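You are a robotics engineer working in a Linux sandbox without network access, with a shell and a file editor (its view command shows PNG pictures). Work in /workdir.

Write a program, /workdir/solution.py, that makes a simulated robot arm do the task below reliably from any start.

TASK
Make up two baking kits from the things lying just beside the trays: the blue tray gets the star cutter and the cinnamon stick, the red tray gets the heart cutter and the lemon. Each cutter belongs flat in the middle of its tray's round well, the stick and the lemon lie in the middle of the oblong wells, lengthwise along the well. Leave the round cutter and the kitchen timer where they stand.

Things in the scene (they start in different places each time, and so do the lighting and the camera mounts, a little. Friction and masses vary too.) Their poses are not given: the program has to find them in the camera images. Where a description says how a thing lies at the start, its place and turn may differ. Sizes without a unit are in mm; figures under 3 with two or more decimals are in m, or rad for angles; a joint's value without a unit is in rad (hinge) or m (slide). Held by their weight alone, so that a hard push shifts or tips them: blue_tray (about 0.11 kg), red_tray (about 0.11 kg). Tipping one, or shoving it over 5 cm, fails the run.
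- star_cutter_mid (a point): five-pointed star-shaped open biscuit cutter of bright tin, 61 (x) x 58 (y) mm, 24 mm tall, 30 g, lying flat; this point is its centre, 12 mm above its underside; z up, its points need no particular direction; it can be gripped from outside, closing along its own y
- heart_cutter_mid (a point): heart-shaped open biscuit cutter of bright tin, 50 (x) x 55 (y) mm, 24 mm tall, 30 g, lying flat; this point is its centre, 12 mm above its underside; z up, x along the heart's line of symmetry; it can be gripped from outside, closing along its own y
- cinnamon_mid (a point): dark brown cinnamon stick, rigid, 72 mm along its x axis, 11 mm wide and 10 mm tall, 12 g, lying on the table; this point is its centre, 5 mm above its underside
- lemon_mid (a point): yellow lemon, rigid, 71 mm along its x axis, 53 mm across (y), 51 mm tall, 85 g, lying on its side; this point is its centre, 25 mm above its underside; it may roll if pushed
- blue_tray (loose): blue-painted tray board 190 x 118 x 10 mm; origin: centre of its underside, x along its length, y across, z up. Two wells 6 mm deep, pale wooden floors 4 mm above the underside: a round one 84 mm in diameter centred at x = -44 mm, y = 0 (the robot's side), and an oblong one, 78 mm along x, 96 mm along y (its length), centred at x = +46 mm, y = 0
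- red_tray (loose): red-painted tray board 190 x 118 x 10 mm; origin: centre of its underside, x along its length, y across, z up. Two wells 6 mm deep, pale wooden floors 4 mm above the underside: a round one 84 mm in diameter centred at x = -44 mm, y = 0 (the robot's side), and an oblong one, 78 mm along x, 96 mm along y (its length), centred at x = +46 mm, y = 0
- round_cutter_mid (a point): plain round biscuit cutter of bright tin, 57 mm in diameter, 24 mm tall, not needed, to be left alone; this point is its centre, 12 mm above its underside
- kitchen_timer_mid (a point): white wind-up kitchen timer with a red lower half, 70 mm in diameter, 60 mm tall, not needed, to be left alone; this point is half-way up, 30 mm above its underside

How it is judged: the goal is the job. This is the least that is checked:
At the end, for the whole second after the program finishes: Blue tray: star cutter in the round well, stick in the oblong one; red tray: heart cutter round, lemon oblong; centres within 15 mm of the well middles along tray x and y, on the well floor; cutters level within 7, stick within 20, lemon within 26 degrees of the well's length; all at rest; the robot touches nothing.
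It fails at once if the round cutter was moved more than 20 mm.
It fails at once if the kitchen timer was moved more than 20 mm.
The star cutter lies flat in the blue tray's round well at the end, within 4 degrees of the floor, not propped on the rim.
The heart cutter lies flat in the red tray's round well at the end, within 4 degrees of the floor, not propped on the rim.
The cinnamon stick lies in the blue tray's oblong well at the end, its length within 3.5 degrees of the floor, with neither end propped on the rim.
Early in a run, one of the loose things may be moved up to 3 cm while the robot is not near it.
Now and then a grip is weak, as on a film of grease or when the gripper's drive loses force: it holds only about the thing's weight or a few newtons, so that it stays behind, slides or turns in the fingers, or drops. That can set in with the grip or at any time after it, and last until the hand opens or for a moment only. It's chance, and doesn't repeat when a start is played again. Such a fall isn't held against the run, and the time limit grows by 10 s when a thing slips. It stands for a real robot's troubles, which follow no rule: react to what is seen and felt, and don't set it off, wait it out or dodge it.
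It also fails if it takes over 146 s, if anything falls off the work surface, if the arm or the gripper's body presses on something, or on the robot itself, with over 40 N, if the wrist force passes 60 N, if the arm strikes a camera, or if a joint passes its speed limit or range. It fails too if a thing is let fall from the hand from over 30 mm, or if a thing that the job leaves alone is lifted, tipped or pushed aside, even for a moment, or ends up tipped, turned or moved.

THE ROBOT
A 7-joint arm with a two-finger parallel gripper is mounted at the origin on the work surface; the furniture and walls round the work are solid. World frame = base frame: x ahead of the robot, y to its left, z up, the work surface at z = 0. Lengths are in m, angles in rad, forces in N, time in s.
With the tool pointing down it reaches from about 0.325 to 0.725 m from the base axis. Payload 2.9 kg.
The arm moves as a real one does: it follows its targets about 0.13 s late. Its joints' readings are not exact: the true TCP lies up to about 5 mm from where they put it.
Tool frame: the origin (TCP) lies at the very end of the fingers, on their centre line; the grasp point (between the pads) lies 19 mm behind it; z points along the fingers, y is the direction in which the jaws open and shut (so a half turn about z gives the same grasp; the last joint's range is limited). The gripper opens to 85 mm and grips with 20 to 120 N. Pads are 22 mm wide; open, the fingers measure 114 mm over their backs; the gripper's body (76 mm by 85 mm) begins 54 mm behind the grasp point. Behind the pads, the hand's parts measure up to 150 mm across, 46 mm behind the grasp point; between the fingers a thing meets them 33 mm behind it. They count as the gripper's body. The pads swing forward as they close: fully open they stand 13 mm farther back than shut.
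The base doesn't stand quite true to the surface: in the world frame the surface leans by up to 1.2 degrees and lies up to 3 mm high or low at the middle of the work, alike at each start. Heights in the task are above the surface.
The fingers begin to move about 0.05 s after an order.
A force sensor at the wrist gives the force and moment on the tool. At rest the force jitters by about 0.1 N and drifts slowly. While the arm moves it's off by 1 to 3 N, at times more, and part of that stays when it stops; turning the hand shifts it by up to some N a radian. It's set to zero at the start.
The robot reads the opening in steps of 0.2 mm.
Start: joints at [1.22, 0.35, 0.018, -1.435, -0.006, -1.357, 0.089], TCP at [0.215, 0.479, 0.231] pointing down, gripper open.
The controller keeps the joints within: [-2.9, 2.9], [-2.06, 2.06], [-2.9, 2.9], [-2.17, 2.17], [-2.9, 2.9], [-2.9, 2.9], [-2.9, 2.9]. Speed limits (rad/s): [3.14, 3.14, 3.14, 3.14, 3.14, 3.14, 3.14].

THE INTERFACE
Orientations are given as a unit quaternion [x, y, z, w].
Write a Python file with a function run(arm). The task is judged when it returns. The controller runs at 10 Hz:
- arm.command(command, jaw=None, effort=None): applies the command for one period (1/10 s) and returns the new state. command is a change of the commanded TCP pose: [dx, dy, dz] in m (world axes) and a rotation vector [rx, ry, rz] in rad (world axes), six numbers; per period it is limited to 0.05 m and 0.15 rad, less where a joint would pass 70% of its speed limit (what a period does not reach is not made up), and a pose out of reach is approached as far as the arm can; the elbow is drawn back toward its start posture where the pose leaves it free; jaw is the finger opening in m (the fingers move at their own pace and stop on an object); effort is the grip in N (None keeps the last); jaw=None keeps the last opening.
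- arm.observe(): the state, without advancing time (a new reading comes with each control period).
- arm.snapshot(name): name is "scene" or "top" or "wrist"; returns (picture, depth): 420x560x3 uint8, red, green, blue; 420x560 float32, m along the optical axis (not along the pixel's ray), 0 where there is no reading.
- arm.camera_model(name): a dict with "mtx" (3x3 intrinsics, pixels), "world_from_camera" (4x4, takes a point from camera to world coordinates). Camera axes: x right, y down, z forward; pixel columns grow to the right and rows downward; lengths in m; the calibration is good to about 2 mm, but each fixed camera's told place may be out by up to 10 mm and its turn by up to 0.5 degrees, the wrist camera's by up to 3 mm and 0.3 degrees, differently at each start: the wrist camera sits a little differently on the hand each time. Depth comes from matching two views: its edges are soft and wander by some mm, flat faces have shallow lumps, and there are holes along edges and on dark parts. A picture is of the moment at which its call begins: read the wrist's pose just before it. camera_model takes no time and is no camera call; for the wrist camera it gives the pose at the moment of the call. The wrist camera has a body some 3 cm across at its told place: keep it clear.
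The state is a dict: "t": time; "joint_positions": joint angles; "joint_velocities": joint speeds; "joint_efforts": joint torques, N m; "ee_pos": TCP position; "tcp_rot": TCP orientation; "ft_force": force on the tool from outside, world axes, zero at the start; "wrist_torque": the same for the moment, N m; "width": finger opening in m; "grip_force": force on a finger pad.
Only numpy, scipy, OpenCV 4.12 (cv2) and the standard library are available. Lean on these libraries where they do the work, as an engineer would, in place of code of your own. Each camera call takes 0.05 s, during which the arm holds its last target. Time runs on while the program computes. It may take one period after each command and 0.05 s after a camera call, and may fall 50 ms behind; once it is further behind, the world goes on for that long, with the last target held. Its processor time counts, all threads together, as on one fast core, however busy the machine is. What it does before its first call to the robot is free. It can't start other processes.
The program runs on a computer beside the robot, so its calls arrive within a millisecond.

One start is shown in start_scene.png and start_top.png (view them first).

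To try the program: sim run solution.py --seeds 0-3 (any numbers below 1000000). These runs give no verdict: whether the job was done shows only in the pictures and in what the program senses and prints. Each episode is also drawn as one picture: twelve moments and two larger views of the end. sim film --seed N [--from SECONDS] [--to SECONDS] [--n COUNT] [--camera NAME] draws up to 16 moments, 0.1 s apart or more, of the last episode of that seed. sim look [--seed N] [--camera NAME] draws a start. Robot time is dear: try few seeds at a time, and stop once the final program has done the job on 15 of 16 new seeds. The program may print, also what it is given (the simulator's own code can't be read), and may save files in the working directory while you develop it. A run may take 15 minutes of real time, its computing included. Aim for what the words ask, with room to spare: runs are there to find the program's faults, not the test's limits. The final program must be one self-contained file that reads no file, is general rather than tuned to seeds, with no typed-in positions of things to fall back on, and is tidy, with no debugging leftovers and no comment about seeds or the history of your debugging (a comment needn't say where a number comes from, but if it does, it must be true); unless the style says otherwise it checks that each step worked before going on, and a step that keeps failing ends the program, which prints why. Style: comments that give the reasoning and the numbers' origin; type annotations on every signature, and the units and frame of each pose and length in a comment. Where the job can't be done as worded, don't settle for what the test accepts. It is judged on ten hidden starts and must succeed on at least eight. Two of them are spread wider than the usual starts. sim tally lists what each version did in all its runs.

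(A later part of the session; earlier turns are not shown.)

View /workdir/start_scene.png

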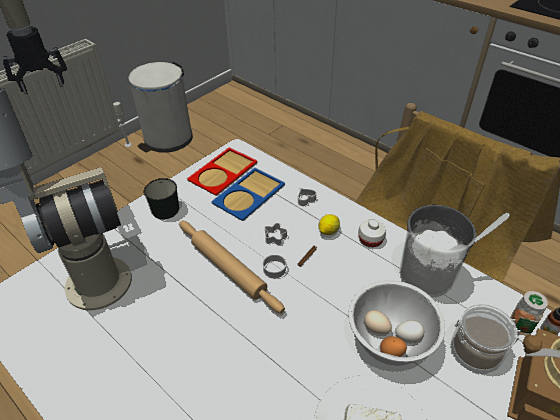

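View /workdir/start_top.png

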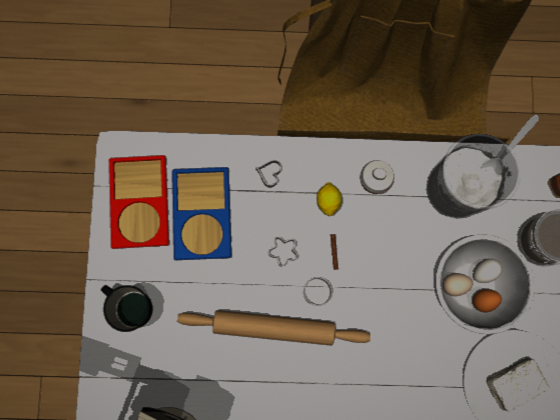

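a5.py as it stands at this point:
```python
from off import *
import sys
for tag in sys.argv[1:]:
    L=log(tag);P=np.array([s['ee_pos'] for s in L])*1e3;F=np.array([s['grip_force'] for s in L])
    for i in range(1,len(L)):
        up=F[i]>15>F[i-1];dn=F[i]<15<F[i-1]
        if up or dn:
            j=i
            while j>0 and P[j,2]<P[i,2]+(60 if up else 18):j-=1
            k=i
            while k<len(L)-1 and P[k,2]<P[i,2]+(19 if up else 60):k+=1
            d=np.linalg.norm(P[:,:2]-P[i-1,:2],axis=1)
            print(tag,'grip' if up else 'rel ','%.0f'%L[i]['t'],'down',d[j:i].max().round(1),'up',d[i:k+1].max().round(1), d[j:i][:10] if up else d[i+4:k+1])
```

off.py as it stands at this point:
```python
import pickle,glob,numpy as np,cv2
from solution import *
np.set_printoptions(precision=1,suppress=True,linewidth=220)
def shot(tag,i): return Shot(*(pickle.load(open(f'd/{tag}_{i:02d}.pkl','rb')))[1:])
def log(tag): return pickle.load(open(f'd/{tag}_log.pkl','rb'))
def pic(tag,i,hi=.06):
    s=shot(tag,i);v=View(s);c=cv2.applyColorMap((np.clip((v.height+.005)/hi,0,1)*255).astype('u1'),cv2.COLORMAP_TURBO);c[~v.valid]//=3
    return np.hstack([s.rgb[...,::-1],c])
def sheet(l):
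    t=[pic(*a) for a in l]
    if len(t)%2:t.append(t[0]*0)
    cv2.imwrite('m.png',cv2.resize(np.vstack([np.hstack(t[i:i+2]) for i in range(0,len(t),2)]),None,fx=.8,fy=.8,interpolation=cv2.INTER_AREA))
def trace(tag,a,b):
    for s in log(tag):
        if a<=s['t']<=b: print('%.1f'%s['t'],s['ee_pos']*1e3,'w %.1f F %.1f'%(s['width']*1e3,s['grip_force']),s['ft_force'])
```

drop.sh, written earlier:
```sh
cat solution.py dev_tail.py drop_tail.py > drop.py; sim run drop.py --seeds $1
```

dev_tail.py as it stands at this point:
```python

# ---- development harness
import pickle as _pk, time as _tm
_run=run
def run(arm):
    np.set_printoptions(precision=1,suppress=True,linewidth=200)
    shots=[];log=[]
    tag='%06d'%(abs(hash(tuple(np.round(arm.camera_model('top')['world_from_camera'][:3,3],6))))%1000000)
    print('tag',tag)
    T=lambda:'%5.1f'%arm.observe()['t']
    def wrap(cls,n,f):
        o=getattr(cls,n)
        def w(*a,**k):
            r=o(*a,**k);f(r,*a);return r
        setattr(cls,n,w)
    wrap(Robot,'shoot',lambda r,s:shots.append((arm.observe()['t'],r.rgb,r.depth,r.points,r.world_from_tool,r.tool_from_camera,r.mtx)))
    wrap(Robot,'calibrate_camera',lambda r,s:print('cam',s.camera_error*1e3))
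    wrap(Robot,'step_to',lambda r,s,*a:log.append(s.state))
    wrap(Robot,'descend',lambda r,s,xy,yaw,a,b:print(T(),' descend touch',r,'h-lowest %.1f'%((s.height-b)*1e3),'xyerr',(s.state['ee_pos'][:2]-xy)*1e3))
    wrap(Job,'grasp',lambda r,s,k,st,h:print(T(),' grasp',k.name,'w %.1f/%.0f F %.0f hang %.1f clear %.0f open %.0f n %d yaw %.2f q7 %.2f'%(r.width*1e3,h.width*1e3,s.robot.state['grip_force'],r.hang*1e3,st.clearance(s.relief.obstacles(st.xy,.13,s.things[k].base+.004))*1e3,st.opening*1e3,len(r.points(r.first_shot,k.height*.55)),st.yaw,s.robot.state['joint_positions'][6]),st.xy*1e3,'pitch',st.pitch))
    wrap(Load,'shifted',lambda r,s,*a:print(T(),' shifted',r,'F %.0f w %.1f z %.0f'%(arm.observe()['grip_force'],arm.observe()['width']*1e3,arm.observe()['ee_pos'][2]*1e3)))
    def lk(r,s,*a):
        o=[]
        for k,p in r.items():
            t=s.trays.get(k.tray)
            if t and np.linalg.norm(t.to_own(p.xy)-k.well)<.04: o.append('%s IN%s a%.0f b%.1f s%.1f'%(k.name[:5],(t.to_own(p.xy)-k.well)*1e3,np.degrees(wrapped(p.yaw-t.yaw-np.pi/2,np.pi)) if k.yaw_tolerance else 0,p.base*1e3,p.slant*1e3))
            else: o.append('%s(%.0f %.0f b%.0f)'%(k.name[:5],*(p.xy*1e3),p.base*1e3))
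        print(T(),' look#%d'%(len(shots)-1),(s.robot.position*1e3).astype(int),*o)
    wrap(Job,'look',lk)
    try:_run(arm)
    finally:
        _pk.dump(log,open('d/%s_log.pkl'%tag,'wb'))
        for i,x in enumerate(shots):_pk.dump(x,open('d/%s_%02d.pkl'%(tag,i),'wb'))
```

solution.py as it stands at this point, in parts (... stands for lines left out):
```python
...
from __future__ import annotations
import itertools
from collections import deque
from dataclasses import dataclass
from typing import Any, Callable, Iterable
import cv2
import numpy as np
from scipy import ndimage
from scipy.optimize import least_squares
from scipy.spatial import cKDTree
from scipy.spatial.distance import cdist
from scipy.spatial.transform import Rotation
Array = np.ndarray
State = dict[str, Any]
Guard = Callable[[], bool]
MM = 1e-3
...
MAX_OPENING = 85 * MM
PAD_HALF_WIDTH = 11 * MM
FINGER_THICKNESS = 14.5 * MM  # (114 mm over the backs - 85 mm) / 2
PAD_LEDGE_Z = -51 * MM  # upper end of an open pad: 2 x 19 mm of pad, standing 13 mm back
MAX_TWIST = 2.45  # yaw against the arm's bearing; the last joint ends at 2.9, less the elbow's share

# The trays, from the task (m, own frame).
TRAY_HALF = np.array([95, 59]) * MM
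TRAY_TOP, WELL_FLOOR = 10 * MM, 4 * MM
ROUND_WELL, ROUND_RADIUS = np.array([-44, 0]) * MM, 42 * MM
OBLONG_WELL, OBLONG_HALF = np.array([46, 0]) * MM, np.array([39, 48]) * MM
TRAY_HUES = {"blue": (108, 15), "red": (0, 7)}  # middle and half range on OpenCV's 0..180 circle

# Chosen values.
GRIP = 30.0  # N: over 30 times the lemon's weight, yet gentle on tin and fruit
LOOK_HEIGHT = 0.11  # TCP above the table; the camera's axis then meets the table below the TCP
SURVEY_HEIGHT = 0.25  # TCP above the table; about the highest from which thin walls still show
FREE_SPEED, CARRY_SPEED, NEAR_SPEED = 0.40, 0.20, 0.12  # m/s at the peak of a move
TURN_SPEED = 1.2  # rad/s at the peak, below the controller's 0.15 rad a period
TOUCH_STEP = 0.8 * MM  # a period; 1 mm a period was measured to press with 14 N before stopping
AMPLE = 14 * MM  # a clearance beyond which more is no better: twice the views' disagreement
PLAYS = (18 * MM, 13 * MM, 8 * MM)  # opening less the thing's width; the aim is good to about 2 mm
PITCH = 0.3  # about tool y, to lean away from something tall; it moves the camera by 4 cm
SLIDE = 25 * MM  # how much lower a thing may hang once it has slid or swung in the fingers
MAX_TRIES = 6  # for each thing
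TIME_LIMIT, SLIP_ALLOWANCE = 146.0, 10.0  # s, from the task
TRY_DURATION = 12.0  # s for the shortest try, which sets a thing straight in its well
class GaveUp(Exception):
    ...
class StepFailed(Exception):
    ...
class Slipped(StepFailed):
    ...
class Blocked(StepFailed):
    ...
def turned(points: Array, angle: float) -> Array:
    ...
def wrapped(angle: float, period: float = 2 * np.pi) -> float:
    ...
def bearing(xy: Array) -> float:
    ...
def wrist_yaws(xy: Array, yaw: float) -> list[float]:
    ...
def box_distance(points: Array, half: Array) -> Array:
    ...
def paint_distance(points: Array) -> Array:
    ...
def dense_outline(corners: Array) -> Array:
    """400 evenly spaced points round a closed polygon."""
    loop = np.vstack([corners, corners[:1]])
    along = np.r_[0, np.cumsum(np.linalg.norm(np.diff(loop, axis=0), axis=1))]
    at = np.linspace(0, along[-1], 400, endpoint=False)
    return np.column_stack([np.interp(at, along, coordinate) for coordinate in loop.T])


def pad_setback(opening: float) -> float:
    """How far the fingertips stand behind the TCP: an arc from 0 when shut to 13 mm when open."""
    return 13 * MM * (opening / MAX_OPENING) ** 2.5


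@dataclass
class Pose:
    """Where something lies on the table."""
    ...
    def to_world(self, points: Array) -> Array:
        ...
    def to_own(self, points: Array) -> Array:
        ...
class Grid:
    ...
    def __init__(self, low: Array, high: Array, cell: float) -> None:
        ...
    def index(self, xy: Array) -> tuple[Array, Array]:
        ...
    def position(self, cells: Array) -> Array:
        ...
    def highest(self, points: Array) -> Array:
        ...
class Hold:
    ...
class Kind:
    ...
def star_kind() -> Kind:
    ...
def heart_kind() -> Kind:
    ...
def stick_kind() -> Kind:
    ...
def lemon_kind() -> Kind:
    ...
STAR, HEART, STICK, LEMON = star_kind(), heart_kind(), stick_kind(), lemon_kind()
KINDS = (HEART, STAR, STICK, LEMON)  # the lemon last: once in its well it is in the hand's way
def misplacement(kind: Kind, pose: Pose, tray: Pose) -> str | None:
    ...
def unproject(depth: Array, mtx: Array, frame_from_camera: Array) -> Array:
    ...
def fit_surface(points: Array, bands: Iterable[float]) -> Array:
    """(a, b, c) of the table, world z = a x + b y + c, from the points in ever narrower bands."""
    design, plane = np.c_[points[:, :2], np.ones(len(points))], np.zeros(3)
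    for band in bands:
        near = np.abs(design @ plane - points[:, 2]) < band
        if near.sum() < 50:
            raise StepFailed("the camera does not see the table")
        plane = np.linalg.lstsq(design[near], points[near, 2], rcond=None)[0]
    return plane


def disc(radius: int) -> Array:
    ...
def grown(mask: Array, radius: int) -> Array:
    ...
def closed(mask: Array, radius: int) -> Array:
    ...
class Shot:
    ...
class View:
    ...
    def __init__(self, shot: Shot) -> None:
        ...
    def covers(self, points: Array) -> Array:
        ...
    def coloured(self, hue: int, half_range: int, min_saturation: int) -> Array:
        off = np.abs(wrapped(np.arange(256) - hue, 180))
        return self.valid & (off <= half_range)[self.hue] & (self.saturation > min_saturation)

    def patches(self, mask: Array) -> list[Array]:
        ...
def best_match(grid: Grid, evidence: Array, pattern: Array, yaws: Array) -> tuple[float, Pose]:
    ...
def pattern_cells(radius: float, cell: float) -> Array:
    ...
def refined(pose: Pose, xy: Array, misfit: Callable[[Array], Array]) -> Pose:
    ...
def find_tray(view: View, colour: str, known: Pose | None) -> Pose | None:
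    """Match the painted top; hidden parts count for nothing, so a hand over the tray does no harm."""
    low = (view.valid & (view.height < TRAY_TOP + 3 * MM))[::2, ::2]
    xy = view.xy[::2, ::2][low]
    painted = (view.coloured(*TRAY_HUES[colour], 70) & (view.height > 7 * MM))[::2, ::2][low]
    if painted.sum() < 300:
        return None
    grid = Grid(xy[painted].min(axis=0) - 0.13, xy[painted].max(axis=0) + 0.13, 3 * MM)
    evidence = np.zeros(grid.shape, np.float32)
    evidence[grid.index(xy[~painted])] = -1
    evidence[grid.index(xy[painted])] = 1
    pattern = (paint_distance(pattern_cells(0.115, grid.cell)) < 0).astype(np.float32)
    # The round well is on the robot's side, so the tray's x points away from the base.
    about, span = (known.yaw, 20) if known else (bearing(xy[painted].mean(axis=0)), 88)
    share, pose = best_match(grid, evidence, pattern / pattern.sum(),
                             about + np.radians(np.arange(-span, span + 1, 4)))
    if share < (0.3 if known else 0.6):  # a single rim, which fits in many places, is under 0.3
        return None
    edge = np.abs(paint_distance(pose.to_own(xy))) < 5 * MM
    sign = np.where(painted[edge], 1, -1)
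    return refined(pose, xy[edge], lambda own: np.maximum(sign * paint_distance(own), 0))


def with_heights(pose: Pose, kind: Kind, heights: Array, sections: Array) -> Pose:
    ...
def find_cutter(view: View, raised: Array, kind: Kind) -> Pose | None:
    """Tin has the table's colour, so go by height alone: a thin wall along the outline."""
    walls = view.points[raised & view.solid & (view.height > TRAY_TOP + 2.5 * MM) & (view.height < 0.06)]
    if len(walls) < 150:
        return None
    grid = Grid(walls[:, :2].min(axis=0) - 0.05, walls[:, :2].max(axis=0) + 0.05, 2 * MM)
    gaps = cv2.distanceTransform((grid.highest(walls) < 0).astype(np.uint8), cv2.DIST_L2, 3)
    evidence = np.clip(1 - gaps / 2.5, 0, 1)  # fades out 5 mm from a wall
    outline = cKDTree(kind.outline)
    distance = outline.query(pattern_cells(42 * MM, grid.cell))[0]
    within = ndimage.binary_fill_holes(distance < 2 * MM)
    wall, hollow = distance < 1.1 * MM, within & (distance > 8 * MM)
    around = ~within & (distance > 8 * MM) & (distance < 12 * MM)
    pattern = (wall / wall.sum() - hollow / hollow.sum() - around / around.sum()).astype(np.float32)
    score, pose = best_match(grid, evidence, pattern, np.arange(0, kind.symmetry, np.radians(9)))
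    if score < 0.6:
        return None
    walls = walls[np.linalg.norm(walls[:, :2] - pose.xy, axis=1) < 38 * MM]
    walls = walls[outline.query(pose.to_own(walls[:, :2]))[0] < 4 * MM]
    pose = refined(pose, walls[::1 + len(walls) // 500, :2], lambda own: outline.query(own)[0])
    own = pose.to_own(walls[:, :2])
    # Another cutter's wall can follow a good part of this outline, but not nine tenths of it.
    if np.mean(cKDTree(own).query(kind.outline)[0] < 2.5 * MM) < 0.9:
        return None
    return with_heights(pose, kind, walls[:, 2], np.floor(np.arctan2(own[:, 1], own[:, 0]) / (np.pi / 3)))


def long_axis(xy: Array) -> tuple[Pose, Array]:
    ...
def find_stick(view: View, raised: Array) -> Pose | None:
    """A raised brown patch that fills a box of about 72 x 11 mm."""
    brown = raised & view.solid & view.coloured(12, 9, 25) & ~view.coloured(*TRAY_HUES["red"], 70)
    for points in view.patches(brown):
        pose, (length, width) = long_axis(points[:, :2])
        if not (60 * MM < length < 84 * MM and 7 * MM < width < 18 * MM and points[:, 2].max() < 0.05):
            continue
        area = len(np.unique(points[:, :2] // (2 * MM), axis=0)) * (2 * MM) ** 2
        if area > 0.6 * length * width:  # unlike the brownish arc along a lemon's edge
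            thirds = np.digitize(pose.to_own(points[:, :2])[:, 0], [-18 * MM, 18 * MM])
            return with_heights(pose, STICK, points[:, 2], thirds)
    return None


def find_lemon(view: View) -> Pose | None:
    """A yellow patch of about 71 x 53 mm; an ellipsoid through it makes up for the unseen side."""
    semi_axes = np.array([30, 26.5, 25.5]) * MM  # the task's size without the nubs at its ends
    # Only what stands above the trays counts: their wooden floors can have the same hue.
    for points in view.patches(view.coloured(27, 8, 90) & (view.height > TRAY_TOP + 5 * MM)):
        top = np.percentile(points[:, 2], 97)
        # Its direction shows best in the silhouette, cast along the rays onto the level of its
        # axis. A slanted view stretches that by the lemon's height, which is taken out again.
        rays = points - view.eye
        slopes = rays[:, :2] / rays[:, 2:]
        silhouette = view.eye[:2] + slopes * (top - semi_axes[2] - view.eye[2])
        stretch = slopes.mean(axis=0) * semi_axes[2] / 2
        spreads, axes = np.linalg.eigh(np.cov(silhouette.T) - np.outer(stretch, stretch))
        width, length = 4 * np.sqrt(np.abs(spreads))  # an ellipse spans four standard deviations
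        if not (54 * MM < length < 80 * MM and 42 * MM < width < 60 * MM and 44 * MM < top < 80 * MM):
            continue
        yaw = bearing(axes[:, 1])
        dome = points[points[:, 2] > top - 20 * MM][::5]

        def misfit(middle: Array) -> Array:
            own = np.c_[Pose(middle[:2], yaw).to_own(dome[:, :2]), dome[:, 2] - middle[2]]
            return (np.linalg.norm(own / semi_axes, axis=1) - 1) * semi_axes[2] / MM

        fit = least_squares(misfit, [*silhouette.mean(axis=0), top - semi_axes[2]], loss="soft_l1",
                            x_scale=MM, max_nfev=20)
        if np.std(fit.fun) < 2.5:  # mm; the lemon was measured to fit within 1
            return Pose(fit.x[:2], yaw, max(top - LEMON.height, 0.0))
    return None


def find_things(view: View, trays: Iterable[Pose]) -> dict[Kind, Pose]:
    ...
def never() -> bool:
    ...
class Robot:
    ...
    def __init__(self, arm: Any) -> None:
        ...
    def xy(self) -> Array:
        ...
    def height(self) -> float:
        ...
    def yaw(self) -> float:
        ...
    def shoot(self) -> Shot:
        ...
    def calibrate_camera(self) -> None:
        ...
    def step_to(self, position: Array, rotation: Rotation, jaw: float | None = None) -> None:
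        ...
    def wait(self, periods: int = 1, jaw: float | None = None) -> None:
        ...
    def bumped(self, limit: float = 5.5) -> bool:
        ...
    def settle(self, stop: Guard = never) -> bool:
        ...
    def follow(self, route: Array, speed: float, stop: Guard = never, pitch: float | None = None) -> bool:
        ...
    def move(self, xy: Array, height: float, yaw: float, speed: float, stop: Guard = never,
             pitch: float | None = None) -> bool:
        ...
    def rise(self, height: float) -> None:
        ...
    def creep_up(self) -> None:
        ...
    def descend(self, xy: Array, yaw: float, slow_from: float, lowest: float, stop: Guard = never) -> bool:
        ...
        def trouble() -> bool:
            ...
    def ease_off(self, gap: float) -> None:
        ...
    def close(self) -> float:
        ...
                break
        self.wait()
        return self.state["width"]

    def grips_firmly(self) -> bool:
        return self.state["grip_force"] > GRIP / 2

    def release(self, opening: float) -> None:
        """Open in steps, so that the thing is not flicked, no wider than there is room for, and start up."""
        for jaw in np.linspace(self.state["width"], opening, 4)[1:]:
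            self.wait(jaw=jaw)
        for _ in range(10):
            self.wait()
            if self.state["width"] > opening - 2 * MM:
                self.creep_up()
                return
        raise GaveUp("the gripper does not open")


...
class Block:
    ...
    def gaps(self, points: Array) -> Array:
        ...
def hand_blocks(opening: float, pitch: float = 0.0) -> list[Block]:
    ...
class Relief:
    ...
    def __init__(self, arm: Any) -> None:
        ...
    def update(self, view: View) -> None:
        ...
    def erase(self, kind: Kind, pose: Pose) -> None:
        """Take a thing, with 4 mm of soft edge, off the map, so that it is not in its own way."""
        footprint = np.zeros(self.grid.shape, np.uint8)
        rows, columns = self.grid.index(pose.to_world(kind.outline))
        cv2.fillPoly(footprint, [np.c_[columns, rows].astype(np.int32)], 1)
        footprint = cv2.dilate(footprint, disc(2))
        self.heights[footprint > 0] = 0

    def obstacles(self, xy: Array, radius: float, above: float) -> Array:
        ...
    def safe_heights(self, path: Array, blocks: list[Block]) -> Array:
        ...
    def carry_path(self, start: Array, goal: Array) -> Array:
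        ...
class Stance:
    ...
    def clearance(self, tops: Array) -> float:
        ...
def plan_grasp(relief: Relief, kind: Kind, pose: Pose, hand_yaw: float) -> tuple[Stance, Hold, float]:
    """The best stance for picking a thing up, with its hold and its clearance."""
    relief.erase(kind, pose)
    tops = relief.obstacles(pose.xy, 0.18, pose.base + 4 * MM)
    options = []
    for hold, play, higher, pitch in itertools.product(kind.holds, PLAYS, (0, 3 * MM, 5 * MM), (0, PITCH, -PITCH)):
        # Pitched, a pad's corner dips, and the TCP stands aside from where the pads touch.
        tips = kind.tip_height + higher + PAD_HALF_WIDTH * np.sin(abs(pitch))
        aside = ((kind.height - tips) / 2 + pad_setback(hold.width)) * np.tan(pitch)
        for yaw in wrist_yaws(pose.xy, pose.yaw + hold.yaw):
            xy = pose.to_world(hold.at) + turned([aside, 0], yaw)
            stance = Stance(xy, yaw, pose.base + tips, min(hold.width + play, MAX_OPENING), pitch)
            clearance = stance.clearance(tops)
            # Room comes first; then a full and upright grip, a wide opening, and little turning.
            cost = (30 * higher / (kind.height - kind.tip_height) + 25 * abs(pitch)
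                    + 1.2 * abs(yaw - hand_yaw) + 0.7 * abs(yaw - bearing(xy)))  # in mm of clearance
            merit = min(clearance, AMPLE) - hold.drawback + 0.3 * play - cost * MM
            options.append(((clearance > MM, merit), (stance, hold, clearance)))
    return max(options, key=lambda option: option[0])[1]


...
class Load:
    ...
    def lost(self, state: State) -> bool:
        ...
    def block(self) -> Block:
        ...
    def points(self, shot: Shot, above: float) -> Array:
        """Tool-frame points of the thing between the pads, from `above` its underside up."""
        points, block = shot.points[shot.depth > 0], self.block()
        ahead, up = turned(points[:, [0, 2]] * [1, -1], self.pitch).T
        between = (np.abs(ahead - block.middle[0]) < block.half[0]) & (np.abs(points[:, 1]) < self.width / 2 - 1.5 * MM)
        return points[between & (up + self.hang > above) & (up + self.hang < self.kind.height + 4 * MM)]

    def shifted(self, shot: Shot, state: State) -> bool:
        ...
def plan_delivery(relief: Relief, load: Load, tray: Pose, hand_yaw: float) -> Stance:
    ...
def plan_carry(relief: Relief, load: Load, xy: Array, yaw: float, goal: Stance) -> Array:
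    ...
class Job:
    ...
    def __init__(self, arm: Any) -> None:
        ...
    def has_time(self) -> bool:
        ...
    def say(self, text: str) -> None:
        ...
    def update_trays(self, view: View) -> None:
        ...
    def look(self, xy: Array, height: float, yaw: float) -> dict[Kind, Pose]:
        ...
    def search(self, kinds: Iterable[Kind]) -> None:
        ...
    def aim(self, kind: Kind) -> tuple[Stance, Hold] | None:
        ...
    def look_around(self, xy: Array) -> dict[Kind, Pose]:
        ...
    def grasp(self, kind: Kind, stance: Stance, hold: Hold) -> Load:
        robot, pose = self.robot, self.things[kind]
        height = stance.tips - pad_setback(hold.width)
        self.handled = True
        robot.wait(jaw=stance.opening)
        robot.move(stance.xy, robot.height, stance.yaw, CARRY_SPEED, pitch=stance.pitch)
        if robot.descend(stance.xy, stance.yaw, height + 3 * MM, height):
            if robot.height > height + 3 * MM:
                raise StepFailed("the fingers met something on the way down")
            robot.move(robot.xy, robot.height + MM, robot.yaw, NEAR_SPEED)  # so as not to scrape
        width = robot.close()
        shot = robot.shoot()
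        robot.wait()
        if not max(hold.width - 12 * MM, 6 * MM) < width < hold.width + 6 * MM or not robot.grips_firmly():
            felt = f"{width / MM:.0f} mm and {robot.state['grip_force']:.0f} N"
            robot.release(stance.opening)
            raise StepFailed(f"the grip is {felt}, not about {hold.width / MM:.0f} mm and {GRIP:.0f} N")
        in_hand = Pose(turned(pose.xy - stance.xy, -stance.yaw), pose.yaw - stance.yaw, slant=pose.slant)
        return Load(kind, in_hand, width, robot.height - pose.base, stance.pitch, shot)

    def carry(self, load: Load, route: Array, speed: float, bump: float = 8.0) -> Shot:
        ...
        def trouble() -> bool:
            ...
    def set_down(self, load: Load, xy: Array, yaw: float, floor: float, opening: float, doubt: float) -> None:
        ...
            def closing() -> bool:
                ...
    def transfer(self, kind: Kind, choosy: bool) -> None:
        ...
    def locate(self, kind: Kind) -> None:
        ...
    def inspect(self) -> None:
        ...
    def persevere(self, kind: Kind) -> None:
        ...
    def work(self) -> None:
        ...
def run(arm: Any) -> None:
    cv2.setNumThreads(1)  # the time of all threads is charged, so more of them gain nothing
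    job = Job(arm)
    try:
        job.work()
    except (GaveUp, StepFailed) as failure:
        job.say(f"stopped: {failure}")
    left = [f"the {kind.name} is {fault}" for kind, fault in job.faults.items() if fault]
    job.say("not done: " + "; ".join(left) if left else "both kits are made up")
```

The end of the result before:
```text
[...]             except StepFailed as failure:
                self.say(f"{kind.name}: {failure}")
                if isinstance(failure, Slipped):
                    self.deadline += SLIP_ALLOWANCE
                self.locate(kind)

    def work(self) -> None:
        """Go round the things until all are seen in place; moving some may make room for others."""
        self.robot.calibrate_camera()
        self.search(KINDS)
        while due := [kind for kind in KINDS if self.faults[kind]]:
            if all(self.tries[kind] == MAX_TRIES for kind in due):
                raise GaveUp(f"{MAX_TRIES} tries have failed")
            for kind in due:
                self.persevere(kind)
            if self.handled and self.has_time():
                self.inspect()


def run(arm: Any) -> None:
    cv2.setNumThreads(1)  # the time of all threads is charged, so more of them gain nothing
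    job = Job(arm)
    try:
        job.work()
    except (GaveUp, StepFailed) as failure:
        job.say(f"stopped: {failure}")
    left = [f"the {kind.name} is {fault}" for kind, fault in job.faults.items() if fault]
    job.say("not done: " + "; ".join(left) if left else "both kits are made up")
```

```bash
cd /workdir; cat ed.py - > p8.py <<'E'
rep('with 4 mm of soft edge','with 6 mm for its soft edge')
rep('raise StepFailed("the camera does not see the table")','raise GaveUp("the camera does not see the table")')
rep('except (GaveUp, StepFailed) as failure','except GaveUp as failure')
rep('''        between = (np.abs(ahead - block.middle[0]) < block.half[0]) & (np.abs(points[:, 1]) < self.width / 2 - 1.5 * MM)
''','''        between = np.abs(points[:, 1]) < self.width / 2 - 1.5 * MM
        between &= np.abs(ahead - block.middle[0]) < block.half[0]
''')
rep('about the highest from which thin walls still show','the view is 0.5 m wide and thin walls still show')
rep('"""Open in steps, so that the thing is not flicked, no wider than there is room for, and start up."""','"""Open to `opening` in steps, so that the thing is not flicked, and begin to rise."""')
rep('''    opening: float
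    pitch: float
''','''    opening: float  # of the jaws on the way down or up
    pitch: float  # about tool y
''')
rep('''        robot, pose = self.robot, self.things[kind]
''','''        """Go down round the thing, close on it, and check the grip by its width and its force."""
        robot, pose = self.robot, self.things[kind]
''')
rep('''    for hold, play, higher, pitch in itertools.product(kind.holds, PLAYS, (0, 3 * MM, 5 * MM), (0, PITCH, -PITCH)):
''','''    raises = (0, 3 * MM, 5 * MM)  # a shallower grip may keep the fingertips over a tray's rim
    for hold, play, higher, pitch in itertools.product(kind.holds, PLAYS, raises, (0, PITCH, -PITCH)):
''')
rep('''        off = np.abs(wrapped''','''        """The pixels of a colour, on OpenCV's scales: hue 0..180, saturation 0..255."""
        off = np.abs(wrapped''')
rep('''    if score < 0.6:
''','''    if score < 0.6:  # cutters wholly in view were measured at over 0.8
''')
open('solution.py','w').write(s)
E
python3 p8.py; cat > a7.py <<'E'
import pickle,glob,numpy as np,cv2
from solution import *
np.set_printoptions(precision=0,suppress=True,linewidth=220)
ref=pickle.load(open('d/972729_01.pkl','rb'))
for f in sorted(glob.glob('d/*_log.pkl')):
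    fs=sorted(glob.glob(f[:-7]+'[0-9]*'))
    for g in fs[::-1]:
        x=pickle.load(open(g,'rb'))
        if x[4][2,3]>.2:break
    v=View(Shot(*x[1:5],*ref[5:]));T={c:find_tray(v,c,None) for c in TRAY_HUES};T={c:t for c,t in T.items() if t};th=find_things(v,T.values())
    q=lambda m:'h%s s%s'%(np.percentile(wrapped(v.hue[m].astype(float),180),[10,90]),np.percentile(v.saturation[m],[10,90]))
    o=['table s%s'%np.percentile(v.saturation[v.valid&(abs(v.height)<.002)],[10,90])]
    for c,t in T.items():o.append(c+' '+q(v.valid&(paint_distance(t.to_own(v.xy))<-.003)&(v.height<.012)))
    if STICK in th:o.append('stick '+q(v.valid&(box_distance(th[STICK].to_own(v.xy),np.array([.033,.004]))<0)))
    if LEMON in th:o.append('lemon '+q(v.valid&(np.linalg.norm(v.xy-th[LEMON].xy,axis=-1)<.022)))
    print(*o)
E
python3 a7.py
```

```text
table s[13. 15.] blue h[-73. -72.] s[155. 165.] red h[1. 2.] s[186. 194.] stick h[12. 13.] s[133. 145.] lemon h[24. 26.] s[132. 153.]
table s[2. 5.] blue h[-71. -68.] s[111. 132.] red h[1. 3.] s[149. 171.] stick h[12. 14.] s[105. 117.] lemon h[24. 29.] s[125. 144.]
table s[ 8. 12.] blue h[-73. -72.] s[162. 181.] red h[1. 2.] s[191. 201.] stick h[11. 14.] s[133. 161.] lemon h[24. 26.] s[136. 156.]
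table s[4. 6.] blue h[-72. -71.] s[168. 182.] red h[0. 2.] s[192. 206.] stick h[12. 14.] s[132. 148.] lemon h[25. 30.] s[126. 153.]
table s[ 3. 19.] blue h[-73. -72.] s[160. 170.] red h[1. 2.] s[188. 205.] stick h[11. 13.] s[139. 154.] lemon h[24. 30.] s[127. 153.]
table s[4. 6.] blue h[-73. -72.] s[159. 167.] red h[0. 2.] s[183. 207.] stick h[12. 14.] s[126. 137.] lemon h[24. 27.] s[127. 160.]
table s[ 7. 12.] blue h[-73. -71.] s[159. 182.] red h[1. 2.] s[187. 202.] stick h[12. 14.] s[132. 149.] lemon h[24. 26.] s[132. 154.]
table s[2. 5.] blue h[-71. -70.] s[131. 143.] red h[1. 3.] s[158. 185.] stick h[12. 14.] s[106. 120.] lemon h[25. 27.] s[128. 148.]
table s[2. 5.] blue h[-72. -71.] s[163. 172.] red h[0. 1.] s[189. 199.] stick h[11. 13.] s[132. 149.] lemon h[24. 26.] s[131. 157.]
table s[0. 3.] blue h[-71. -69.] s[121. 135.] red h[1. 2.] s[141. 190.] stick h[12. 13.] s[106. 119.] lemon h[24. 28.] s[132. 153.]
table s[3. 5.] blue h[-72. -71.] s[165. 179.] red h[0. 1.] s[190. 199.] stick h[12. 13.] s[131. 145.] lemon h[25. 28.] s[128. 153.]
table s[2. 8.] blue h[-73. -72.] s[161. 167.] red h[0. 2.] s[188. 208.] stick h[12. 13.] s[133. 146.] lemon h[24. 30.] s[124. 160.]
table s[2. 3.] blue h[-73. -72.] s[164. 172.] red h[0. 1.] s[186. 204.] stick h[12. 13.] s[126. 136.] lemon h[25. 27.] s[138. 159.]
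table s[2. 7.] blue h[-72. -71.] s[166. 178.] red h[0. 2.] s[191. 204.] stick h[11. 13.] s[133. 148.] lemon h[24. 27.] s[136. 156.]
table s[3. 5.] blue h[-72. -71.] s[165. 177.] red h[0. 2.] s[190. 209.] stick h[11. 13.] s[133. 148.] lemon h[24. 27.] s[141. 166.]
table s[0. 4.] blue h[-71. -69.] s[124. 146.] red h[1. 2.] s[166. 182.] stick h[11. 14.] s[103. 125.] lemon h[25. 30.] s[124. 149.]
table s[2. 4.] blue h[-73. -72.] s[164. 183.] red h[1. 1.] s[187. 196.] stick h[11. 14.] s[134. 158.] lemon h[24. 30.] s[127. 155.]
table s[3. 9.] blue h[-71. -69.] s[108. 129.] red h[1. 4.] s[149. 187.] stick h[12. 14.] s[ 98. 119.] lemon h[24. 26.] s[134. 151.]
table s[ 8. 16.] blue h[-74. -73.] s[160. 172.] red h[0. 2.] s[190. 209.] lemon h[24. 26.] s[137. 155.]
table s[1. 5.] blue h[-73. -69.] s[ 99. 170.] red h[0. 2.] s[ 90. 206.] stick h[10. 13.] s[ 59. 134.] lemon h[24. 27.] s[129. 152.]
table s[3. 6.] blue h[-72. -70.] s[132. 160.] red h[1. 2.] s[160. 177.] stick h[12. 14.] s[115. 133.] lemon h[24. 27.] s[129. 147.]
table s[0. 3.] blue h[-73. -71.] s[142. 169.] red h[1. 2.] s[170. 182.] stick h[12. 13.] s[131. 146.] lemon h[25. 30.] s[124. 148.]
```

```bash
cd /workdir; sed -i 's/TRAY_HUES\[colour\], 70)/TRAY_HUES[colour], PAINT_SATURATION)/; s/view.coloured(27, 8, 90)/view.coloured(28, 9, 70)/' solution.py; cat ed.py - > p9.py <<'E'
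rep('''0..180 circle
''','''0..180 circle
PAINT_SATURATION = 45  # of 255; the table was measured at up to 20, paint under glare at about 90
''')
rep('''    brown = raised & view.solid & view.coloured(12, 9, 25) & ~view.coloured(*TRAY_HUES["red"], 70)
    for points in view.patches(brown):''','''    brown = view.coloured(12, 9, 25) & ~view.coloured(*TRAY_HUES["red"], PAINT_SATURATION)
    for points in view.patches(brown & raised & view.solid):''')
open('solution.py','w').write(s)
E
python3 p9.py; bash drop.sh 19,24 > o19;  grep -vE "shifted False|touch False" o19; python3 a5.py 972729 | cut -c1-90; grep -q Traceback o19 || sim run solution.py --seeds 100-103
```

```text
seed 19: stopped at 28.74 s: the program stopped with an error, or used up its computing time (28.74 s, 0.84 s of it while the program computed)
  peaks (forces smoothed over 0.04 s; joint_speed as a share of its limit): {'wrist_N': 10.0, 'joint_speed': 0.31}
  printed:
    Traceback (most recent call last):
      File "/workdir/drop.py", line 1174, in run
        _run2(A())
        ~~~~~^^^^^
      File "/workdir/drop.py", line 1149, in run
        try:_run(arm)
            ~~~~^^^^^
      File "/workdir/drop.py", line 1115, in run
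        job.work()
        ~~~~~~~~^^
      File "/workdir/drop.py", line 1106, in work
        self.persevere(kind)
        ~~~~~~~~~~~~~~^^^^^^
      File "/workdir/drop.py", line 1087, in persevere
        self.transfer(kind, choosy=self.tries[kind] <= 2)
        ~~~~~~~~~~~~~^^^^^^^^^^^^^^^^^^^^^^^^^^^^^^^^^^^^
      File "/workdir/drop.py", line 1060, in transfer
        self.set_down(load, place.xy, place.yaw, WELL_FLOOR, place.opening,
        ~~~~~~~~~~~~~^^^^^^^^^^^^^^^^^^^^^^^^^^^^^^^^^^^^^^^^^^^^^^^^^^^^^^
      File "/workdir/drop.py", line 1027, in set_down
        robot.descend(xy, yaw, touch + doubt, touch - 3 * MM, closing)
        ~~~~~~~~~~~~~^^^^^^^^^^^^^^^^^^^^^^^^^^^^^^^^^^^^^^^^^^^^^^^^^
      File "/workdir/drop.py", line 1133, in w
        r=o(*a,**k);f(r,*a);return r
                    ~^^^^^^
    TypeError: run.<locals>.<lambda>() takes 6 positional arguments but 7 were given
    tag 972729
    cam [-0.1 -2.2  0.3]
      3.4  look#1 [420   4 249]
      5.6  look#2 [527 -75 254] heart(555 -178 b0) cinna(587 -298 b0)
      8.1  look#3 [ 339 -301  254] star (360 -443 b0) lemon(387 -362 b0)
      9.9  look#4 [ 560 -180  113] heart(555 -177 b0)
     12.9  grasp heart cutter w 48.0/48 F 31 hang 5.9 clear 20 open 66 n 5732 yaw 0.45 q7 -0.66 [ 559.4 -182.1] pitch 0
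     15.5  >>> DROP heart cutter 0.0853510781023576 [500.9 -13.2  38.4]
    [ 16.9 s] heart cutter: it slipped out of the fingers
     18.5  look#7 [445  50 113] heart(461 19 b10)
     19.9  look#8 [467  15 114] heart(461 19 b10)
     22.7  grasp heart cutter w 47.9/48 F 31 hang 5.9 clear 1000 open 66 n 5355 yaw 0.73 q7 -0.63 [467.3  15. ] pitch 0
seed 24: stopped at 29.35 s: the program stopped with an error, or used up its computing time (29.35 s, 1.15 s of it while the program computed)
  peaks (forces smoothed over 0.04 s; joint_speed as a share of its limit): {'wrist_N': 7.5, 'joint_speed': 0.24}
  printed:
    Traceback (most recent call last):
      File "/workdir/drop.py", line 1174, in run
        _run2(A())
        ~~~~~^^^^^
      File "/workdir/drop.py", line 1149, in run
        try:_run(arm)
            ~~~~^^^^^
      File "/workdir/drop.py", line 1115, in run
        job.work()
        ~~~~~~~~^^
      File "/workdir/drop.py", line 1106, in work
        self.persevere(kind)
        ~~~~~~~~~~~~~~^^^^^^
      File "/workdir/drop.py", line 1087, in persevere
        self.transfer(kind, choosy=self.tries[kind] <= 2)
        ~~~~~~~~~~~~~^^^^^^^^^^^^^^^^^^^^^^^^^^^^^^^^^^^^
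      File "/workdir/drop.py", line 1060, in transfer
        self.set_down(load, place.xy, place.yaw, WELL_FLOOR, place.opening,
        ~~~~~~~~~~~~~^^^^^^^^^^^^^^^^^^^^^^^^^^^^^^^^^^^^^^^^^^^^^^^^^^^^^^
      File "/workdir/drop.py", line 1027, in set_down
        robot.descend(xy, yaw, touch + doubt, touch - 3 * MM, closing)
        ~~~~~~~~~~~~~^^^^^^^^^^^^^^^^^^^^^^^^^^^^^^^^^^^^^^^^^^^^^^^^^
      File "/workdir/drop.py", line 1133, in w
        r=o(*a,**k);f(r,*a);return r
                    ~^^^^^^
    TypeError: run.<locals>.<lambda>() takes 6 positional arguments but 7 were given
    tag 387454
    cam [ 2.9 -2.8  0.9]
      3.4  look#1 [417   1 254] lemon(394 -180 b0)
      5.5  look#2 [512 -64 255] star (584 -180 b0) cinna(396 -260 b0)
      8.0  look#3 [ 351 -301  255] heart(471 -396 b0) cinna(394 -261 b0) lemon(392 -183 b0)
     10.4  look#4 [ 461 -393  113] heart(471 -396 b0)
     13.7  grasp heart cutter w 54.1/55 F 32 hang 4.6 clear 15 open 73 n 4950 yaw -0.19 q7 -0.43 [ 462.4 -394.4] pitch 0
     18.0  >>> DROP heart cutter 0.038955090419782 [472.9  59.6  37.5]
    [ 19.4 s] heart cutter: it slipped out of the fingers
     21.0  look#7 [442  88 114] heart IN[ 16. -12.] a0 b7.1 s6.1
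     22.2  look#8 [456  77 115] heart IN[ 16.  -12.1] a0 b7.0 s6.2
     25.1  grasp heart cutter w 53.9/55 F 32 hang 4.6 clear 1000 open 73 n 5425 yaw -0.18 q7 0.41 [456.1  76.8] pitch 0
seed 19 drawn, picture: /workdir/pics/film_36_19.png
seed 24 drawn, picture: /workdir/pics/film_36_24.png
2 run
972729 grip 13 down 5.2 up 3.9 [2.5 1.4 0.8 1.8 2.8 3.3 3.7 4.1 4.5 4.9]
972729 rel  16 down 181.8 up 89.5 [75.8 84.7 89.5 87.4 85.9 85.  84.1 83.6 83.7 83.9 84.2 
972729 grip 22 down 1.8 up 3.3 [1.8 1.4 1.  0.8 0.7 0.6 0.6 0.6 0.6 0.6]
```

```bash
cd /workdir; python3 -c "
from off import *
trace('972729',10.4,13.8)"; sed -i 's/lambda r,s,xy,yaw,a,b:/lambda r,s,xy,yaw,a,b,*_:/' dev_tail.py; bash drop.sh 19 > o19;  grep -vE "shifted False" o19; python3 a5.py 972729 | cut -c1-90; grep -q Traceback o19 || sim run solution.py --seeds 100-103
```

```text
10.5 [ 559.6 -188.8  102.3] w 66.1 F 0.0 [-0.5 -0.7 -0. ]
10.6 [ 559.9 -186.2   92.9] w 66.1 F 0.0 [-0.   0.4 -0.3]
10.7 [ 560.  -184.4   82.2] w 66.1 F 0.0 [ 0.  -0.1 -0.2]
10.8 [ 560.1 -183.    70.9] w 66.1 F 0.0 [ 0.1  0.3 -0.8]
10.9 [ 560.3 -181.8   59.3] w 66.1 F 0.0 [0.3 0.5 0.1]
11.0 [ 560.4 -180.9   47.9] w 66.1 F 0.0 [ 0.3  0.1 -0.4]
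11.1 [ 559.8 -182.3   37.2] w 66.1 F 0.0 [-0.2 -0.3  0.1]
11.2 [ 559.4 -183.3   27.9] w 66.1 F 0.0 [0.4 0.1 0.3]
11.3 [ 559.2 -183.7   20.4] w 66.1 F 0.0 [ 0.7  0.3 -0.1]
11.4 [ 559.1 -184.1   15.4] w 66.1 F 0.0 [ 0.3  0.2 -0.4]
11.5 [ 559.  -184.5   13.1] w 66.1 F 0.0 [ 0.1 -0.2 -0.4]
11.6 [ 559.1 -185.    12.6] w 66.1 F 0.0 [ 0.3  0.1 -0.1]
11.7 [ 558.9 -185.3   12.5] w 66.1 F 0.0 [ 0.5  0.1 -0.3]
11.8 [ 558.8 -185.6   12.4] w 66.1 F 0.0 [ 0.6 -0.1 -0.2]
11.9 [ 558.9 -185.1   11.6] w 66.1 F 0.0 [ 0.3 -0.1 -0.3]
12.0 [ 559.5 -184.1   11.1] w 66.1 F 0.0 [ 0.2 -0.1  0.1]
12.1 [ 559.5 -182.7   10.1] w 66.1 F 0.0 [0.1 0.2 0. ]
12.2 [ 559.5 -181.6    9.3] w 66.1 F 0.0 [ 0.5 -0.2 -0.5]
12.3 [ 559.7 -180.9    9. ] w 66.1 F 0.0 [ 0.4 -0.2 -0.5]
12.4 [ 559.8 -180.6    8.9] w 66.1 F 0.0 [ 0.5 -0.2 -0.2]
12.5 [ 559.7 -180.5    8.8] w 60.2 F 0.0 [ 0.6 -0.  -0.1]
12.6 [ 559.8 -180.8    9.3] w 48.0 F 30.9 [ 0.8 -0.4  1.1]
12.7 [ 559.7 -180.8    9.1] w 48.0 F 31.2 [ 0.5 -0.2  3.4]
12.8 [ 559.7 -180.8    9.1] w 48.0 F 31.3 [ 0.7 -0.1  3.8]
12.9 [ 559.7 -180.8    9.1] w 48.0 F 31.3 [0.8 0.2 3.6]
13.0 [ 559.7 -180.8    9.1] w 48.0 F 31.2 [0.7 0.3 3.8]
13.1 [ 559.7 -180.7    9.1] w 48.0 F 31.2 [0.9 0.5 3.8]
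13.2 [ 559.6 -180.8    9.1] w 48.0 F 31.3 [1.  0.8 3.9]
13.3 [ 558.8 -181.     9.1] w 48.0 F 31.3 [1.  0.3 2.7]
13.4 [ 557.7 -181.     9.1] w 48.0 F 31.3 [ 1.  -0.2  2.9]
13.5 [ 555.8 -180.    10.1] w 48.0 F 30.9 [-0.  -0.1 -1.6]
13.6 [ 556.5 -180.3   17.2] w 48.0 F 30.9 [ 0.4 -0.4 -0.4]
13.7 [ 558.2 -180.8   25.7] w 48.0 F 30.9 [ 0.   0.4 -0.5]
seed 19: ran (106.37 s, 3.77 s of it while the program computed)
  peaks (forces smoothed over 0.04 s; joint_speed as a share of its limit): {'wrist_N': 10.53, 'joint_speed': 0.42}
  printed:
    tag 972729
    cam [-0.1 -2.2  0.3]
      3.4  look#1 [420   4 249]
      5.6  look#2 [527 -75 254] heart(556 -178 b0) cinna(587 -297 b0)
      8.1  look#3 [ 339 -301  254] star (360 -443 b0) lemon(387 -362 b0)
      9.9  look#4 [ 560 -180  113] heart(555 -177 b0)
     12.4  descend touch False h-lowest -0.0 xyerr [-0.   0.5]
     13.0  grasp heart cutter w 48.0/48 F 31 hang 5.9 clear 20 open 66 n 5669 yaw 0.44 q7 -0.65 [ 559.6 -182.2] pitch 0
     15.5  >>> DROP heart cutter 0.0853510781023576 [500.7 -13.3  39.2]
    [ 16.9 s] heart cutter: it slipped out of the fingers
     18.5  look#7 [445  49 114] heart(474 0 b8)
     20.0  look#8 [480  -3 114] heart(474 -1 b8)
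     22.3  descend touch False h-lowest -0.0 xyerr [-0.2  0.9]
     22.9  grasp heart cutter w 49.4/48 F 30 hang 5.9 clear 1000 open 66 n 4685 yaw 0.77 q7 -0.71 [480.2  -4.2] pitch 0
     28.7  descend touch True h-lowest 11.2 xyerr [ 0.1 -0.2]
     31.2  look#13 [434  56 113] heart IN[1.4 2.5] a0 b3.9 s1.1
    [ 31.0 s] heart cutter: in place
     35.0  look#14 [ 363 -443  114] star (360 -443 b0)
     38.2  descend touch False h-lowest -0.0 xyerr [ 0.2 -0.2]
     38.8  grasp star cutter w 55.6/59 F 31 hang 3.8 clear 28 open 77 n 6646 yaw -1.80 q7 0.98 [ 362.5 -443.6] pitch 0
     47.5  descend touch True h-lowest 3.7 xyerr [-0.2 -0. ]
     50.0  look#19 [378 -71 114] star  IN[0.4 0.2] a0 b3.9 s0.4
    [ 49.9 s] star cutter: in place
     53.6  look#20 [ 585 -299  114] cinna(586 -298 b1)
     56.2  descend touch False h-lowest 0.0 xyerr [-1.  -0.1]
     56.8  grasp cinnamon stick w 9.5/11 F 31 hang 2.4 clear 81 open 29 n 1038 yaw 0.07 q7 -0.41 [ 586.5 -298. ] pitch 0
     59.4  >>> DROP cinnamon stick 0.09296939808322982 [ 548.6 -124.1   30.3]
    [ 60.6 s] cinnamon stick: it slipped out of the fingers
     62.9  look#23 [494 -75 113] star  IN[1.3 1.2] a0 b3.6 s1.0 cinna(536 -92 b2)
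     64.3  look#24 [549 -61 113] cinna(536 -91 b2)
     66.9  descend touch False h-lowest 0.0 xyerr [-0.2 -0. ]
     67.4  grasp cinnamon stick w 9.1/11 F 30 hang 2.4 clear 7 open 19 n 351 yaw 1.14 q7 -1.16 [549.6 -61.1] pitch 0
     72.8  descend touch True h-lowest 4.5 xyerr [-1.1  0.1]
     75.3  look#29 [466 -47 113] cinna IN[-1.2 -0.5] a-0 b5.8 s0.6
    [ 75.1 s] cinnamon stick: in place
     79.5  look#30 [ 387 -361  113] lemon(387 -361 b0)
     82.5  descend touch False h-lowest -0.0 xyerr [ 0.3 -0.2]
     83.1  grasp lemon w 49.9/53 F 31 hang 7.0 clear 53 open 71 n 22200 yaw -0.78 q7 0.08 [ 386.8 -361.4] pitch 0
     87.5  >>> DROP lemon 0.09359752079632977 [550.7 -27.4  31.2]
    [ 88.8 s] lemon: it slipped out of the fingers
     90.5  look#33 [530  38 112] heart IN[1.8 1.7] a0 b3.7 s1.8 lemon(552 -13 b5)
     92.1  look#34 [552 -11 113] cinna IN[-1.1 -1.3] a0 b5.7 s0.3 lemon(552 -13 b4)
     94.5  descend touch False h-lowest 0.0 xyerr [0.2 0.3]
     95.2  grasp lemon w 49.1/53 F 31 hang 7.0 clear 39 open 71 n 22519 yaw -1.60 q7 1.66 [552.  -12.9] pitch 0
     99.3  descend touch True h-lowest 7.6 xyerr [0.3 0.4]
    101.8  look#39 [522  68 113] heart IN[1.6 2.1] a0 b3.8 s1.2 lemon IN[-4.2  4. ] a7 b4.8 s0.0
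    [101.6 s] lemon: in place
    105.0  look#40 [448  -5 255] heart IN[1.6 1.8] a0 b2.8 s1.9 star  IN[1.  0.9] a0 b2.1 s1.5 cinna IN[-0.7 -1.1] a0 b5.8 s0.8 lemon IN[-4.6  3.9] a8 b4.7 s0.0
    [104.8 s] both kits are made up
seed 19 drawn, picture: /workdir/pics/film_37_19.png
1 run
972729 grip 13 down 3.6 up 3.8 [3.6 3.1 2.8 2.6 2.5 2.4 2.5 2.6 2.7 2.8]
972729 rel  16 down 181.4 up 89.3 [75.6 84.1 89.3 86.8 85.  84.2 83.3 83.  83.1 83.2 83.5 
972729 grip 23 down 1.8 up 69.9 [1.3 0.9 0.6 0.5 0.6 0.7 0.8 1.1 1.4 1.7]
972729 rel  29 down 75.8 up 4.1 [1.  1.  0.7 0.9 1.7 4.1 4.  2.4 2.  1.3 1.1 1.3 1.6]
972729 grip 38 down 1.2 up 3.1 [0.3 0.2 0.2 0.4 0.3 0.2 0.2 0.1 0.1 0.3]
972729 rel  48 down 1.5 up 2.5 [0.9 1.6 2.5 2.5 2.3 1.9 1.5 1.5 1.4 1.3 0.9]
972729 grip 56 down 3.2 up 1.8 [3.2 3.  2.9 2.9 2.9 2.9 2.9 2.8 2.9 2.9]
972729 rel  59 down 178.4 up 79.7 [72.9 79.7 75.7 72.9 73.3 73.6 73.9 73.8 73.7 73.5 74.2 
972729 grip 67 down 0.7 up 3.2 [0.7 0.5 0.4 0.3 0.3 0.2 0.1 0.2 0.4 0.3]
972729 rel  73 down 4.4 up 4.2 [1.9 2.  2.1 3.  4.2 3.7 2.6 1.9 1.6 1.5 1.5]
972729 grip 83 down 1.3 up 2.9 [0.1 0.2 0.3 0.4 0.4 0.5 0.5 0.4 0.3 0.5]
972729 rel  88 down 372.1 up 76.3 [60.8 69.7 76.3 72.3 68.4 65.8 67.1 69.2 71.6 72.5 70.9 
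972729 grip 95 down 1.3 up 4.1 [0.9 1.  1.  1.2 1.2 1.3 1.3 1.2 1.1 1.1]
972729 rel  99 down 0.9 up 2.5 [1.2 1.3 1.4 2.3 2.5 2.4 1.4 0.6 0.2 0.2 0.1 0.5 0.8]
seed 100: ran (82.61 s, 1.96 s of it while the program computed)
  peaks (forces smoothed over 0.04 s; joint_speed as a share of its limit): {'wrist_N': 15.15, 'joint_speed': 0.39}
  printed:
    [ 15.6 s] heart cutter: the grip gave as it was lifted
    [ 29.7 s] heart cutter: in place
    [ 44.0 s] star cutter: in place
    [ 61.3 s] cinnamon stick: in place
    [ 78.0 s] lemon: in place
    [ 81.2 s] both kits are made up
seed 101: ran (77.37 s, 2.02 s of it while the program computed)
  peaks (forces smoothed over 0.04 s; joint_speed as a share of its limit): {'wrist_N': 13.64, 'joint_speed': 0.41}
  printed:
    [ 25.4 s] heart cutter: in place
    [ 41.4 s] star cutter: in place
    [ 57.9 s] cinnamon stick: in place
    [ 72.7 s] lemon: in place
    [ 75.9 s] both kits are made up
seed 102: ran (85.23 s, 1.88 s of it while the program computed)
  peaks (forces smoothed over 0.04 s; joint_speed as a share of its limit): {'wrist_N': 12.1, 'joint_speed': 0.33}
  printed:
    [ 21.8 s] heart cutter: in place
    [ 37.8 s] star cutter: in place
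    [ 53.9 s] cinnamon stick: in place
    [ 69.7 s] lemon: once put down it is 13 degrees askew in its well
    [ 80.5 s] lemon: in place
    [ 83.8 s] both kits are made up
seed 103: ran (85.24 s, 2.14 s of it while the program computed)
  peaks (forces smoothed over 0.04 s; joint_speed as a share of its limit): {'wrist_N': 13.8, 'joint_speed': 0.41}
  printed:
    [ 31.3 s] heart cutter: in place
    [ 46.8 s] star cutter: in place
    [ 62.7 s] cinnamon stick: in place
    [ 78.5 s] lemon: in place
    [ 83.8 s] star cutter: in place
    [ 83.8 s] both kits are made up
seed 100 drawn, picture: /workdir/pics/film_41_100.png
seed 101 drawn, picture: /workdir/pics/film_41_101.png
seed 102 drawn, picture: /workdir/pics/film_41_102.png
seed 103 drawn, picture: /workdir/pics/film_41_103.png
4 run
```

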